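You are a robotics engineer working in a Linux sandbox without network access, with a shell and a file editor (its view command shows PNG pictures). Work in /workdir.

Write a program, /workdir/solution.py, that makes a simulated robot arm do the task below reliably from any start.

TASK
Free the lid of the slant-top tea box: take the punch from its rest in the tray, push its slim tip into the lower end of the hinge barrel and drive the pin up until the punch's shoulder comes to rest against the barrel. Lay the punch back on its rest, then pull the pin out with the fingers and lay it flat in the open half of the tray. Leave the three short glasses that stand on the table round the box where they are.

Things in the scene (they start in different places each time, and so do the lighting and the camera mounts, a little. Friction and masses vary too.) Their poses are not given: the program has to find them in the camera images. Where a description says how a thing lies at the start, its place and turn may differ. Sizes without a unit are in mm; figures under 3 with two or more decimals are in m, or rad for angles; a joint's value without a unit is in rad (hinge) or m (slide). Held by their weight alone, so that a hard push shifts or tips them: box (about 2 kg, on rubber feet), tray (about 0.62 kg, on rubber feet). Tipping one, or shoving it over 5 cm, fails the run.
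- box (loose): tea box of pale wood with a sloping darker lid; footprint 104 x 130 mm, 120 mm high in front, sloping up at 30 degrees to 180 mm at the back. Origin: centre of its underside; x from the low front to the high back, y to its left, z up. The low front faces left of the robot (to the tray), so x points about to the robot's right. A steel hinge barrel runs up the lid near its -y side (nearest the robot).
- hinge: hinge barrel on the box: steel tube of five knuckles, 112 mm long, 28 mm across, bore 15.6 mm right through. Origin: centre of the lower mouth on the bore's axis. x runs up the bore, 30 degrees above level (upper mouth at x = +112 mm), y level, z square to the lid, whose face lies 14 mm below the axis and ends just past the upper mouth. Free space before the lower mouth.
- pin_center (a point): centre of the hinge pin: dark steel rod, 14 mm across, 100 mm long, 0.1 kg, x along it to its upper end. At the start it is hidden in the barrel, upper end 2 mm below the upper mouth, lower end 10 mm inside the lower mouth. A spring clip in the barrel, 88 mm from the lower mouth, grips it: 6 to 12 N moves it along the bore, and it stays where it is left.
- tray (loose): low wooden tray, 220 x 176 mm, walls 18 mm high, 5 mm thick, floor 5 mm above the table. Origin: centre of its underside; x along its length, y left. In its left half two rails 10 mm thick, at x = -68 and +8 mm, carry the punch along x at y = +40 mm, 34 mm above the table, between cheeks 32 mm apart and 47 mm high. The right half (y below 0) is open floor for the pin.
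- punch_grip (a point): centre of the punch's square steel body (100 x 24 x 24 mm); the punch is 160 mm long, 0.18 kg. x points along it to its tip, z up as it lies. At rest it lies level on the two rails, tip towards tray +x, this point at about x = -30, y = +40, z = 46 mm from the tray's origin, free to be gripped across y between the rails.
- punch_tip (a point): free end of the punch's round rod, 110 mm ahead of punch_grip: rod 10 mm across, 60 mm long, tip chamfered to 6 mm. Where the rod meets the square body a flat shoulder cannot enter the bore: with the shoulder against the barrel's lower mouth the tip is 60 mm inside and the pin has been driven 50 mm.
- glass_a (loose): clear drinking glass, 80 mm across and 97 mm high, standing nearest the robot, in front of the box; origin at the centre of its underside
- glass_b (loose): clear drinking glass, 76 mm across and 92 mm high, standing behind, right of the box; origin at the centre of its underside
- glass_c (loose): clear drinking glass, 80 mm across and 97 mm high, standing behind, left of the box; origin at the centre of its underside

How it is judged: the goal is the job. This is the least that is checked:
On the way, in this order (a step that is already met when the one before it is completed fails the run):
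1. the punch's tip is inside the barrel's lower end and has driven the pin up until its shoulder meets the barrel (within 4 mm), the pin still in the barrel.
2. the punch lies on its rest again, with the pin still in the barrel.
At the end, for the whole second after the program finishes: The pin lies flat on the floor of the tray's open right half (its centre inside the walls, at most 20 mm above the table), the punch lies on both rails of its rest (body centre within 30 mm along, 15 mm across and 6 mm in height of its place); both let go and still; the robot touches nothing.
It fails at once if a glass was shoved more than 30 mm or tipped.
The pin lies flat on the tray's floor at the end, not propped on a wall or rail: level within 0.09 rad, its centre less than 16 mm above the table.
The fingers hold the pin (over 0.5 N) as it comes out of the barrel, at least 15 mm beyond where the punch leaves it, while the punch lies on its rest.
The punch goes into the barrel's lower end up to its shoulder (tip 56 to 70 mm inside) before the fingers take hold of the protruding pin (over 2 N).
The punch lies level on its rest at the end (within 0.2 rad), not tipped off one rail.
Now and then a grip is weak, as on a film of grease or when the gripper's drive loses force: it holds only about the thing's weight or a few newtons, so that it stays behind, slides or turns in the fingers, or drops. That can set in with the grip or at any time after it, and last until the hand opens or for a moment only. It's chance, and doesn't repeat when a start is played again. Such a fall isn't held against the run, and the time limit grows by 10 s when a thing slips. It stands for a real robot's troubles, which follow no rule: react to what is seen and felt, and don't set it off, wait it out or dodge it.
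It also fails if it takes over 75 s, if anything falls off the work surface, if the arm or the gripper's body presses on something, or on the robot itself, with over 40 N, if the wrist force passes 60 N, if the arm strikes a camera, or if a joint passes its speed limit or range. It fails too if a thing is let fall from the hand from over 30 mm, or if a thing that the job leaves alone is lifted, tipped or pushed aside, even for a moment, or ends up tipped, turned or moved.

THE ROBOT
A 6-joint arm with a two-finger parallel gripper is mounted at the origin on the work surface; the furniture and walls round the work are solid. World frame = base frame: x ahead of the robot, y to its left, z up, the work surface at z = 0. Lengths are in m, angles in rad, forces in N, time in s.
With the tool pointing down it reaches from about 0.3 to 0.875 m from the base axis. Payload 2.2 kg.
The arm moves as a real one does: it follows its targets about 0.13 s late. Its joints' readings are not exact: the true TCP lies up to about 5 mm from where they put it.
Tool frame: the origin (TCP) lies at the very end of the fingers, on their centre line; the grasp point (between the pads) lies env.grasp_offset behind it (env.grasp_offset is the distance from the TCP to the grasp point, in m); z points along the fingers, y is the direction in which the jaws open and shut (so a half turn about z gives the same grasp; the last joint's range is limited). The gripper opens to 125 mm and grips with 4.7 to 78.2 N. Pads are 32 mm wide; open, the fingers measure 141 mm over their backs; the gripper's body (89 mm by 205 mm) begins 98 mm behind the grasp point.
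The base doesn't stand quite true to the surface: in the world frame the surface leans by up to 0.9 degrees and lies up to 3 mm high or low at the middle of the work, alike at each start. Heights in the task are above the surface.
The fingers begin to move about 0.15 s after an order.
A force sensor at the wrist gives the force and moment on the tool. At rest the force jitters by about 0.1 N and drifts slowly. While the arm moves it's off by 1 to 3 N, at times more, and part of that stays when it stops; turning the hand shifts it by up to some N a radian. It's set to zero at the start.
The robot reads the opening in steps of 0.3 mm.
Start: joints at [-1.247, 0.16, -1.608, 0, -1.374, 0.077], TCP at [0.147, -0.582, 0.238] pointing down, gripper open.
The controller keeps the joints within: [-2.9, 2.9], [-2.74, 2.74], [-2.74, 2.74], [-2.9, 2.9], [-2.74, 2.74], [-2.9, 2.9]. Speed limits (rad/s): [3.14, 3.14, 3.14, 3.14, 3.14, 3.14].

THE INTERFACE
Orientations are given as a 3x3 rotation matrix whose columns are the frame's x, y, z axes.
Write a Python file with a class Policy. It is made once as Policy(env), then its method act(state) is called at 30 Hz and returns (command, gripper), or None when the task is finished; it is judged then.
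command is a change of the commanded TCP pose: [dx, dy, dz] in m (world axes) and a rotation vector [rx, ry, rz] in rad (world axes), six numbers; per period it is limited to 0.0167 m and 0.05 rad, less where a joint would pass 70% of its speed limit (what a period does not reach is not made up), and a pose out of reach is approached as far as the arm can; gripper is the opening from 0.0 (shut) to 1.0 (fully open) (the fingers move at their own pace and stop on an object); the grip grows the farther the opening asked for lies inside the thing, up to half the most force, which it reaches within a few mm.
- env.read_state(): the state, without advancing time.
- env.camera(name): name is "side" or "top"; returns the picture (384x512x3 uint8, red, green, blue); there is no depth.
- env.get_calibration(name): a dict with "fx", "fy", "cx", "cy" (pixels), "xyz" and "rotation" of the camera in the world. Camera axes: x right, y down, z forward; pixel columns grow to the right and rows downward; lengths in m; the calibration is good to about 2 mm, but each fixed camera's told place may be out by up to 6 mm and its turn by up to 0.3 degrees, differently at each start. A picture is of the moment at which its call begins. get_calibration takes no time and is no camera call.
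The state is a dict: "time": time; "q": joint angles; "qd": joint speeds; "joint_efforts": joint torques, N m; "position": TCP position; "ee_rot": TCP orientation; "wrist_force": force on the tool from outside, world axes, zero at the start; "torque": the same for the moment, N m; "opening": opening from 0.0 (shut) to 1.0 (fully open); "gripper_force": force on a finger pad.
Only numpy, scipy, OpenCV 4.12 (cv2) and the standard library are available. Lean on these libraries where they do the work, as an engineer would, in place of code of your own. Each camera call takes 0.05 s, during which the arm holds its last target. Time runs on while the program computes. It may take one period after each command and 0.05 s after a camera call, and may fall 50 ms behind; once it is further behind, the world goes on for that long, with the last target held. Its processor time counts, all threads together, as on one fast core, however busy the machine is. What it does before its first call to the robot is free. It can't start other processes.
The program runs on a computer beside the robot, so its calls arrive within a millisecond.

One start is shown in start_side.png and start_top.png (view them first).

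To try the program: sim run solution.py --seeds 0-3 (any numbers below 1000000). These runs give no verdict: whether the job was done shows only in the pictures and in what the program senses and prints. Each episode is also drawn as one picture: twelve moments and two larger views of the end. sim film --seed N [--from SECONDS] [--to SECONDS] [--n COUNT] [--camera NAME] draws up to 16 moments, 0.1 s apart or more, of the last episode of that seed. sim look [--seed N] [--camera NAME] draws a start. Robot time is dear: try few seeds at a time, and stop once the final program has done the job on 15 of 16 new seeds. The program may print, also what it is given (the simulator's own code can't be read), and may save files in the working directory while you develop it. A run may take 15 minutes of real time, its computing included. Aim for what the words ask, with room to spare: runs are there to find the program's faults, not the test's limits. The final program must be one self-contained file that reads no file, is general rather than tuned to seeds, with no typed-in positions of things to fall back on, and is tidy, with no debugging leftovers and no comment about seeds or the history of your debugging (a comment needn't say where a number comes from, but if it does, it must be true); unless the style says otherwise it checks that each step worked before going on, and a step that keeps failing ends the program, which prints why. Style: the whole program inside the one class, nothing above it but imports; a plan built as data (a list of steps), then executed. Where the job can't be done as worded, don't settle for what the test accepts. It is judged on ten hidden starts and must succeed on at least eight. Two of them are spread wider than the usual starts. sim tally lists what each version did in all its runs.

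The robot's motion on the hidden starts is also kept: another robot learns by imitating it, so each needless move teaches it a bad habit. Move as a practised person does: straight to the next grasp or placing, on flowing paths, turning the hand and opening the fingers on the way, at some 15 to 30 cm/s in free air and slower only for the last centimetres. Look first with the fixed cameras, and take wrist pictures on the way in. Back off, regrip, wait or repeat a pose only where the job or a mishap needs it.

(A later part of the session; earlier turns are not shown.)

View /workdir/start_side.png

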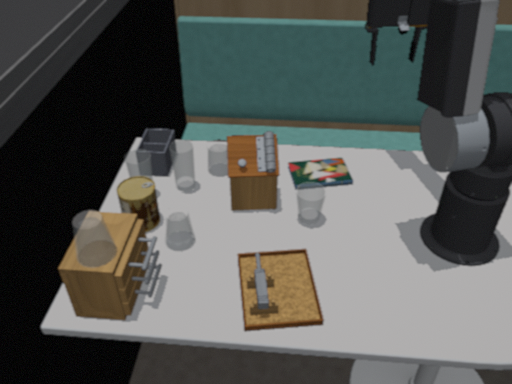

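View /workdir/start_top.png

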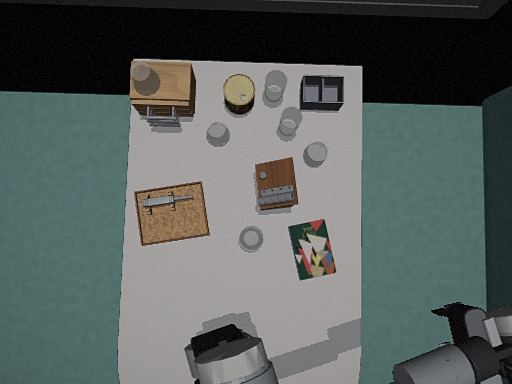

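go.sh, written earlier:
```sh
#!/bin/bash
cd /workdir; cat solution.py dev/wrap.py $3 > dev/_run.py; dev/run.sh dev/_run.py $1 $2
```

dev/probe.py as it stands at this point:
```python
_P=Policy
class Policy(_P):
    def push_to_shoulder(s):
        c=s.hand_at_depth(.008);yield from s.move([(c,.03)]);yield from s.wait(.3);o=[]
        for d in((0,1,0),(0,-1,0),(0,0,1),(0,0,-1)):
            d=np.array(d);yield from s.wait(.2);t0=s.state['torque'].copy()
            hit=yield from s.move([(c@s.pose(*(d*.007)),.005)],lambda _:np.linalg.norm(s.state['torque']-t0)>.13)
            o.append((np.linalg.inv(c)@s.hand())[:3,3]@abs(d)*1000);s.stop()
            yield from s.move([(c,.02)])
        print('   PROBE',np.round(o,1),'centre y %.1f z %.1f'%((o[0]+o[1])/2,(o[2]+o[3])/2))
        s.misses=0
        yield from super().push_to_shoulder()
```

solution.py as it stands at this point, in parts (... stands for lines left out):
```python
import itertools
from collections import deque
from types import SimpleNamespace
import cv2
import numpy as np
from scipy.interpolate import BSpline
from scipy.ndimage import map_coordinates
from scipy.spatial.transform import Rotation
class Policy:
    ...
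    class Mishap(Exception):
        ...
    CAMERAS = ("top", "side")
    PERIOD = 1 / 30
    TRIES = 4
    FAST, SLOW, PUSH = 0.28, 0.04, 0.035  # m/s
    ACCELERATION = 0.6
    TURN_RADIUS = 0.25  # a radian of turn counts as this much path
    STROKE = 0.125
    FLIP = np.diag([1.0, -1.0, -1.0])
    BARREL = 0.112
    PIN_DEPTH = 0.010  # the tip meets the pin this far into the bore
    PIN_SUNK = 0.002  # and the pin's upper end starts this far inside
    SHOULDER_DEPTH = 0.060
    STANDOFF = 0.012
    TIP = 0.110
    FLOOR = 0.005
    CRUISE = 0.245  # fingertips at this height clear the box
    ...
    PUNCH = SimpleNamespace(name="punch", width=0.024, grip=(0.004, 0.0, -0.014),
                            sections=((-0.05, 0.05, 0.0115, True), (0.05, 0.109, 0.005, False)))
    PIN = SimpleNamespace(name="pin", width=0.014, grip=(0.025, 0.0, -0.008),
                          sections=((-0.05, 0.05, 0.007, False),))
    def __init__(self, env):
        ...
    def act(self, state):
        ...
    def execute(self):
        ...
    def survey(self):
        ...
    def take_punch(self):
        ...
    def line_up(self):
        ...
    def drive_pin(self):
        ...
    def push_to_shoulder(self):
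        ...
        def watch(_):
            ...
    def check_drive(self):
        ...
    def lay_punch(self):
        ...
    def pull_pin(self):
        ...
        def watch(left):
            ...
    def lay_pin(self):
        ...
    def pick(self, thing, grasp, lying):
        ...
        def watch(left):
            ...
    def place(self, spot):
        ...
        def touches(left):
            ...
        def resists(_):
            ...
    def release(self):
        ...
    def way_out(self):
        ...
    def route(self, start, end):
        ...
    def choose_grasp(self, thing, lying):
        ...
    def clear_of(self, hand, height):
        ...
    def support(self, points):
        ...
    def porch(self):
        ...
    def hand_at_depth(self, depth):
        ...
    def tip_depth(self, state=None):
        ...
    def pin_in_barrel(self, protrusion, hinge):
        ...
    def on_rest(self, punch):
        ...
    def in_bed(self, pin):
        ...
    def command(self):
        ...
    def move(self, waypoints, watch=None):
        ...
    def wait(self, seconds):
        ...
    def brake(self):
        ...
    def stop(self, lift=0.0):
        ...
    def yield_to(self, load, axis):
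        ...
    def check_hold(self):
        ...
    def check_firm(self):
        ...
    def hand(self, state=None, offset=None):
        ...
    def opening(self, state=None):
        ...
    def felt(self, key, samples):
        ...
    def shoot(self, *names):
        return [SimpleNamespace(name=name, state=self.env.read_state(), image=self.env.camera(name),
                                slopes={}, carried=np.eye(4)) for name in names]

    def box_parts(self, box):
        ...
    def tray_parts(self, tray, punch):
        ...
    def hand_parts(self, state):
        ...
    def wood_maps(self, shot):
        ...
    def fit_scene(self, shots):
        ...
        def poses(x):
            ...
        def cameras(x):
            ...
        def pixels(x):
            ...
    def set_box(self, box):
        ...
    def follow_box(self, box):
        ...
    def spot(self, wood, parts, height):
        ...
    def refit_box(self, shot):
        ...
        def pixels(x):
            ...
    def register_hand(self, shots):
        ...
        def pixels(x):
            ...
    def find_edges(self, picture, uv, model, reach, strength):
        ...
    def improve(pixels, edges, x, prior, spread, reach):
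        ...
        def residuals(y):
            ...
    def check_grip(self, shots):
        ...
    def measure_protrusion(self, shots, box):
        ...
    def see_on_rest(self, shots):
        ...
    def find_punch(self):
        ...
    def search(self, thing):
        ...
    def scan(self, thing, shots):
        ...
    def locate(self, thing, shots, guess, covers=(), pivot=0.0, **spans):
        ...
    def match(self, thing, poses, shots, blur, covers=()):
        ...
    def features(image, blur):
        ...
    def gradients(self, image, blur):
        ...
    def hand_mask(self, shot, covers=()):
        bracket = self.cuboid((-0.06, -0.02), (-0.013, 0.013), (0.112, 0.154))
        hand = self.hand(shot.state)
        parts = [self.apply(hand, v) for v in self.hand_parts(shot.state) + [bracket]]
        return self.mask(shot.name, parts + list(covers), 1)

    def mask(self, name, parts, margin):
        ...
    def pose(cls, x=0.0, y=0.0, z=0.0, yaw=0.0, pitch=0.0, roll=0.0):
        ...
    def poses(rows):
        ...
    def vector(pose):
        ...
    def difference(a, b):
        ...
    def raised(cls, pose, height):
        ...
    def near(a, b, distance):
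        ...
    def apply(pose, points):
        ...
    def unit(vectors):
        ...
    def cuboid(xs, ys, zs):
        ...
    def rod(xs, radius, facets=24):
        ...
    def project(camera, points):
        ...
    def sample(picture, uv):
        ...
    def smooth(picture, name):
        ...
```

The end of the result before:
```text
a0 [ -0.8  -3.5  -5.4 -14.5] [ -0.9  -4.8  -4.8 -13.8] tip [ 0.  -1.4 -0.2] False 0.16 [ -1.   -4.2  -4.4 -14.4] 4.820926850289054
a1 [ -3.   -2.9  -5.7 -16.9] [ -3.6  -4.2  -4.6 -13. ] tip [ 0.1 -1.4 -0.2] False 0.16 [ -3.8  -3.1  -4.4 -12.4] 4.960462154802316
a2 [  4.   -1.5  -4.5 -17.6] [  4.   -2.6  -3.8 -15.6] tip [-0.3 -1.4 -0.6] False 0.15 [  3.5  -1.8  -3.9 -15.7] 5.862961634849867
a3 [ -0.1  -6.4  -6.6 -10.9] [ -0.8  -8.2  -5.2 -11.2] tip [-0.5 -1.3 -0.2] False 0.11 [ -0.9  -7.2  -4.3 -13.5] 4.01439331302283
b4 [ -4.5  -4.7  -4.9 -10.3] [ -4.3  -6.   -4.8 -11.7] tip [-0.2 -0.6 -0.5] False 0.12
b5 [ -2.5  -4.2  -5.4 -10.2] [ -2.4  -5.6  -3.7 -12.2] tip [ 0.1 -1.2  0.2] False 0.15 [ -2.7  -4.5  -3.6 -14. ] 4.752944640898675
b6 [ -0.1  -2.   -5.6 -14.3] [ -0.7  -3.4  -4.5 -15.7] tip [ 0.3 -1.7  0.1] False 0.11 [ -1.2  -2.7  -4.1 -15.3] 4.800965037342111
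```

```bash
cd /workdir; python3 - <<'E'
s=open('solution.py').read()
s=s.replace('''        bracket = self.cuboid((-0.06, -0.02), (-0.013, 0.013), (0.112, 0.154))
        hand = self.hand(shot.state)
        parts = [self.apply(hand, v) for v in self.hand_parts(shot.state) + [bracket]]
        return self.mask(shot.name, parts + list(covers), 1)
''','''        """Where the hand, or one of the covers, hides things in the picture."""
        if len(covers) not in shot.masks:
            bracket = self.cuboid((-0.06, -0.02), (-0.013, 0.013), (0.112, 0.154))
            parts = [self.apply(self.hand(shot.state), v) for v in self.hand_parts(shot.state) + [bracket]]
            shot.masks[len(covers)] = self.mask(shot.name, parts + list(covers), 1)
        return shot.masks[len(covers)]
''').replace("slopes={}, carried","slopes={}, masks={}, carried")
open('solution.py','w').write(s)
E
sed -i 's/slopes={},/slopes={},masks={},/' dev/off.py
cat > dev/probe.py <<'E'
_P=Policy
class Policy(_P):
    def push_to_shoulder(s):
        c=s.hand_at_depth(.008)@s.pose(0,.001);yield from s.move([(c,.03)]);yield from s.wait(.3);o=[]
        for d in((0,1,0),(0,-1,0),(0,0,1),(0,0,-1)):
            d=np.array(d);yield from s.wait(.2);t0=s.felt('torque',5)
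            hit=yield from s.move([(c@s.pose(*(d*.007)),.005)],lambda _:np.linalg.norm(s.felt('torque',2)-t0)>.15)
            o.append((np.linalg.inv(s.hinge)@s.hand()@s.in_hand@s.pose(.11))[:3,3]*1000);s.stop()
            yield from s.move([(c,.02)])
        o=np.array(o);print('   PROBE',np.round(o[:,1:],1).tolist(),'centre y %.1f z %.1f'%(o[:2,1].mean(),o[2:,2].mean()))
        yield from s.move([(s.hand_at_depth(-.012),.04)]);yield from s.wait(.2)
        yield from super().push_to_shoulder()
E
dev/go.sh 4-9 c dev/probe.py | grep -v -e drawn -e pkl
```

```text
seed 4: ran (28.58 s, 0.17 s of it while the program computed)
  peaks (forces smoothed over 0.04 s; joint_speed as a share of its limit): {'wrist_N': 7.1, 'joint_speed': 0.24}
  printed:
    0.00 survey the scene
    0.24 take the punch
       offset [ -4.6  -5.3  -5.5 -11.3]
    5.04 line up with the bore
       offset [ -4.6  -6.3  -4.6 -12.6]
       box [ 0.1 -0.1 -2.2]   locate punch xzpitch [-0.5  0.   0.5 -0.   0. ] 0.118
       locate punch xzpitch [  -2.     0.    -4.9   -0.  -100. ] 0.12
    6.94 drive the pin
       PROBE [[5.0, -0.2], [-0.1, -0.1], [1.2, 1.3], [1.3, 1.0]] centre y 2.5 z 1.1
       box [ 0.3 -0.1  1.9]   protr 10.0 expect 11.2
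       box [ 0.2 -0.2  0.2]   protr 27.5 expect 29.5
       box [ 1.2 -0.  -1.3]   protr 46.5 expect 49.2
    15.47 lay the punch back
       locate punch xyyaw [ 2.   0.5  0.  -0.   0. ] 0.196
       locate punch xzpitch [  0.    0.   -4.5  -0.  150. ] 0.202
    18.38 pull the pin
       offset [ -4.6  -4.6  -4.8 -13.9]
       locate pin xzpitch [-2.   0.  -1.5  0.  20. ] 0.109
       locate pin xzpitch [  0.4  -0.   -1.    0.  270. ] 0.115
    22.92 lay the pin down
       locate pin xyyaw [ 2.5  0.5 -0.  -7.5  0. ] 0.243
    27.1 s: the punch is on its rest and the pin lies in the tray.
seed 5: ran (49.03 s, 0.23 s of it while the program computed)
  peaks (forces smoothed over 0.04 s; joint_speed as a share of its limit): {'wrist_N': 13.74, 'joint_speed': 0.27}
  printed:
    0.00 survey the scene
    0.24 take the punch
       offset [ -2.4  -3.8  -4.4 -13.6]
    4.94 line up with the bore
       offset [ -2.4  -5.5  -3.3 -14.1]
       box [-0.1 -0.3 -0.3]   locate punch xzpitch [-1.5  0.  -1.9 -0.  20. ] 0.087
       locate punch xzpitch [  30.3    0.    -7.7    0.  -860. ] 0.069
    6.84 drive the pin
       PROBE [[4.7, -0.0], [-1.4, 0.0], [0.9, 6.9], [1.0, -6.9]] centre y 1.7 z 0.0
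       box [ 0.  -0.3  0.4]   protr 7.5 expect 10.9
       box [ 0.1 -0.3  1.1]   protr 19.5 expect 29.5
    18.8 s: could not drive the pin: the punch slides in the fingers
    18.83 take the punch
       locate punch xyyaw [ 2.5  2.   0.  22.5  0. ] 0.21
       locate punch xzpitch [ -1.    0.  -11.5  -0.  320. ] 0.222
    22.37 line up with the bore
       offset [ -2.4  -5.5  -3.3 -14.7]
       box [-0.1 -0.3  0.3]   locate punch xzpitch [ -2.    0.    0.9  -0.  -20. ] 0.09
       locate punch xzpitch [   41.      0.      4.5    -0.  -1030. ] 0.079
    24.23 drive the pin
       PROBE [[4.6, -0.1], [-1.4, 0.0], [0.9, 7.0], [1.0, -6.8]] centre y 1.6 z 0.1
       box [ 0.  -0.2  0.2]   protr 28.0 expect 32.5
       box [ 0.1 -0.2  1.4]   protr 47.0 expect 50.4
    35.95 lay the punch back
       locate punch xyyaw [-2.   0.   0.  22.5  0. ] 0.216
       locate punch xzpitch [ -1.    0.   -3.5  -0.  200. ] 0.224
    38.83 pull the pin
       offset [ -2.8  -4.4  -3.8 -15.6]
       locate pin xzpitch [ -2.   -0.   -0.5   0.  -20. ] 0.115
       locate pin xzpitch [-33.3   0.    6.2  -0.  580. ] 0.116
    43.37 lay the pin down
       locate pin xyyaw [-0.5  0.5  0.  -7.5  0. ] 0.284
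    47.5 s: the punch is on its rest and the pin lies in the tray.
seed 6: ran (31.8 s, 0.15 s of it while the program computed)
  peaks (forces smoothed over 0.04 s; joint_speed as a share of its limit): {'wrist_N': 6.26, 'joint_speed': 0.23}
  printed:
    0.00 survey the scene
    0.22 take the punch
       offset [ -0.1  -2.   -5.7 -13.6]
    5.28 line up with the bore
       offset [ -0.8  -3.3  -4.5 -16.1]
       box [-0.   0.1  1.8]   locate punch xzpitch [  1.    0.   -1.6   0.  -20. ] 0.102
       locate punch xzpitch [  1.    0.   -1.6   0.  -20. ] 0.102
    7.48 drive the pin
       PROBE [[4.4, 0.0], [-1.5, 0.0], [1.9, 2.3], [0.9, -4.1]] centre y 1.4 z -0.9
       box [0.3 0.2 5.2]   protr 8.5 expect 10.7
       box [0.2 0.1 2. ]   protr 27.5 expect 29.5
       box [ 1.4  0.3 -0.1]   protr 48.5 expect 49.6
    17.42 lay the punch back
       locate punch xyyaw [ 2.5  0.  -0.   0.   0. ] 0.213
       locate punch xzpitch [-1.  0. -2.  0. 70.] 0.216
    20.57 pull the pin
       offset [ -1.3  -2.5  -4.2 -14.1]
       locate pin xzpitch [-2.   0.  -0.8 -0.  10. ] 0.106
       locate pin xzpitch [-33.3   0.    8.8   0.  760. ] 0.108
    25.43 lay the pin down
       locate pin xyyaw [ -0.   -8.5  -0.  -22.5   0. ] 0.272
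       locate pin xyyaw [ -0.5  -9.    0.  -15.    0. ] 0.27
    30.3 s: the punch is on its rest and the pin lies in the tray.
seed 7: ran (38.56 s, 0.14 s of it while the program computed)
  peaks (forces smoothed over 0.04 s; joint_speed as a share of its limit): {'wrist_N': 6.09, 'joint_speed': 0.25}
  printed:
    0.00 survey the scene
    0.22 take the punch
       offset [-0.5 -2.9 -5.3 -9.6]
    5.65 line up with the bore
       offset [ -1.1  -4.   -3.9 -11. ]
       box [-0.  -0.1 -3.6]   locate punch xzpitch [-2.   0.  -1.9  0.  20. ] 0.108
       locate punch xzpitch [ -37.3    0.    -4.5    0.  1300. ] 0.105
    7.58 drive the pin
       PROBE [[4.3, -0.0], [-1.7, 0.0], [1.3, 2.3], [0.9, -4.1]] centre y 1.3 z -0.9
       box [ 0.  -0.1 -0.3]   protr 9.0 expect 10.0
       box [ 0.  -0.  -1.6]   protr 28.0 expect 28.4
       box [ 1.3  0.1 -5.1]   protr 48.5 expect 49.6
    17.57 lay the punch back
       locate punch xyyaw [ 4.   0.5  0.  -0.   0. ] 0.183
       locate punch xzpitch [ -1.   0.  -6.   0. 140.] 0.184
    20.49 pull the pin
       offset [ -1.   -3.3  -4.  -10.3]
    24.8 s: could not pull the pin: the pin has left the fingers
    24.86 pull the pin
       protr 47.0 expect 258.3
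       offset [-1.  -3.1 -3.9 -9.6]
    27.6 s: could not pull the pin: the grip on the pin has gone slack
    27.69 pull the pin
       protr 46.5 expect 230.7
       offset [-1.1 -3.1 -3.6 -8.6]
       locate pin xzpitch [-2.  0.  0. -0. 20.] 0.115
       locate pin xzpitch [ -4.5  -0.   -2.2  -0.  200. ] 0.122
    31.32 lay the pin down
       locate pin xyyaw [ 2.5  7.   0.  -7.5  0. ] 0.277
       locate pin xyyaw [ 2.5  8.5 -0.  -7.5  0. ] 0.284
       locate pin xyyaw [ 2.   6.5  0.  -7.5  0. ] 0.277
       locate pin xyyaw [ 1.5  6.5  0.  -7.5  0. ] 0.287
    37.1 s: the punch is on its rest and the pin lies in the tray.
seed 8: ran (29.11 s, 0.09 s of it while the program computed)
  peaks (forces smoothed over 0.04 s; joint_speed as a share of its limit): {'wrist_N': 20.09, 'joint_speed': 0.25}
  printed:
    0.00 survey the scene
    0.23 take the punch
       offset [ -2.5 -10.2  -5.7 -17.9]
    4.99 line up with the bore
       offset [ -2.6 -11.2  -4.8 -17.4]
       box [-0.   0.   0.7]   locate punch xzpitch [ -2.    0.    1.4  -0.  -20. ] 0.084
       locate punch xzpitch [ -34.     0.    -3.9    0.  1220. ] 0.088
    6.89 drive the pin
       PROBE [[3.1, 0.2], [-1.4, -0.0], [1.5, 1.3], [1.9, 1.4]] centre y 0.9 z 1.4
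       box [0.3 0.1 5. ]   protr 10.0 expect 10.7
       box [0.2 0.  1.9]   protr 27.0 expect 29.5
       box [1.3 0.1 2.1]   protr 47.5 expect 49.5
    15.19 lay the punch back
       locate punch xyyaw [ 2.5 -1.   0.  15.   0. ] 0.184
       locate punch xzpitch [-1.   0.   0.5 -0.  80. ] 0.186
    18.11 pull the pin
       offset [ -2.8  -9.8  -4.  -16. ]
       locate pin xzpitch [-2.   0.   2.5 -0.  20. ] 0.111
       locate pin xzpitch [-30.8   0.   11.6  -0.  880. ] 0.18
       locate pin xzpitch [ -2.   0.  -3.  -0. -20.] 0.127
       locate pin xzpitch [-10.  -0.  -7.  -0.  20.] 0.148
    23.27 lay the pin down
       locate pin xyyaw [ 23.5   3.   -0.  -52.5   0. ] 0.155
    27.6 s: the punch is on its rest and the pin lies in the tray.
seed 9: ran (29.67 s, 0.16 s of it while the program computed)
  peaks (forces smoothed over 0.04 s; joint_speed as a share of its limit): {'wrist_N': 29.04, 'joint_speed': 0.25}
  printed:
    0.00 survey the scene
    0.23 take the punch
       offset [  1.4  -0.9  -2.3 -11.3]
    4.93 line up with the bore
       offset [  1.4  -1.2  -2.2 -13.6]
       box [ 0.1 -0.2 -1.6]   locate punch xzpitch [ -2.    0.   -0.1   0.  -20. ] 0.125
       locate punch xzpitch [  -1.5    0.    -8.1    0.  -150. ] 0.135
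    6.87 drive the pin
       PROBE [[2.7, 0.0], [0.6, 0.1], [1.0, 0.8], [1.1, -5.7]] centre y 1.7 z -2.5
       box [ 0.4 -0.1  2.4]   protr 10.0 expect 10.3
       box [ 0.3 -0.1 -0.4]   protr 27.5 expect 29.3
       box [ 1.6 -0.1  2.8]   protr 46.0 expect 49.4
    15.99 lay the punch back
       locate punch xyyaw [ 3.5 -1.5  0.  22.5  0. ] 0.17
       locate punch xzpitch [-2.5 -0.   3.5 -0.  60. ] 0.174
    18.94 pull the pin
       offset [  1.8   0.7  -3.9 -14.2]
       locate pin xzpitch [-1.   0.  -0.5 -0.  20. ] 0.092
       locate pin xzpitch [   34.9     0.    -29.7     0.  -1210. ] 0.113
    23.48 lay the pin down
       locate pin xyyaw [ 2.  -4.5 -0.  -0.   0. ] 0.251
       locate pin xyyaw [ 2. -5.  0. -0.  0.] 0.252
    28.2 s: the punch is on its rest and the pin lies in the tray.
6 run
```

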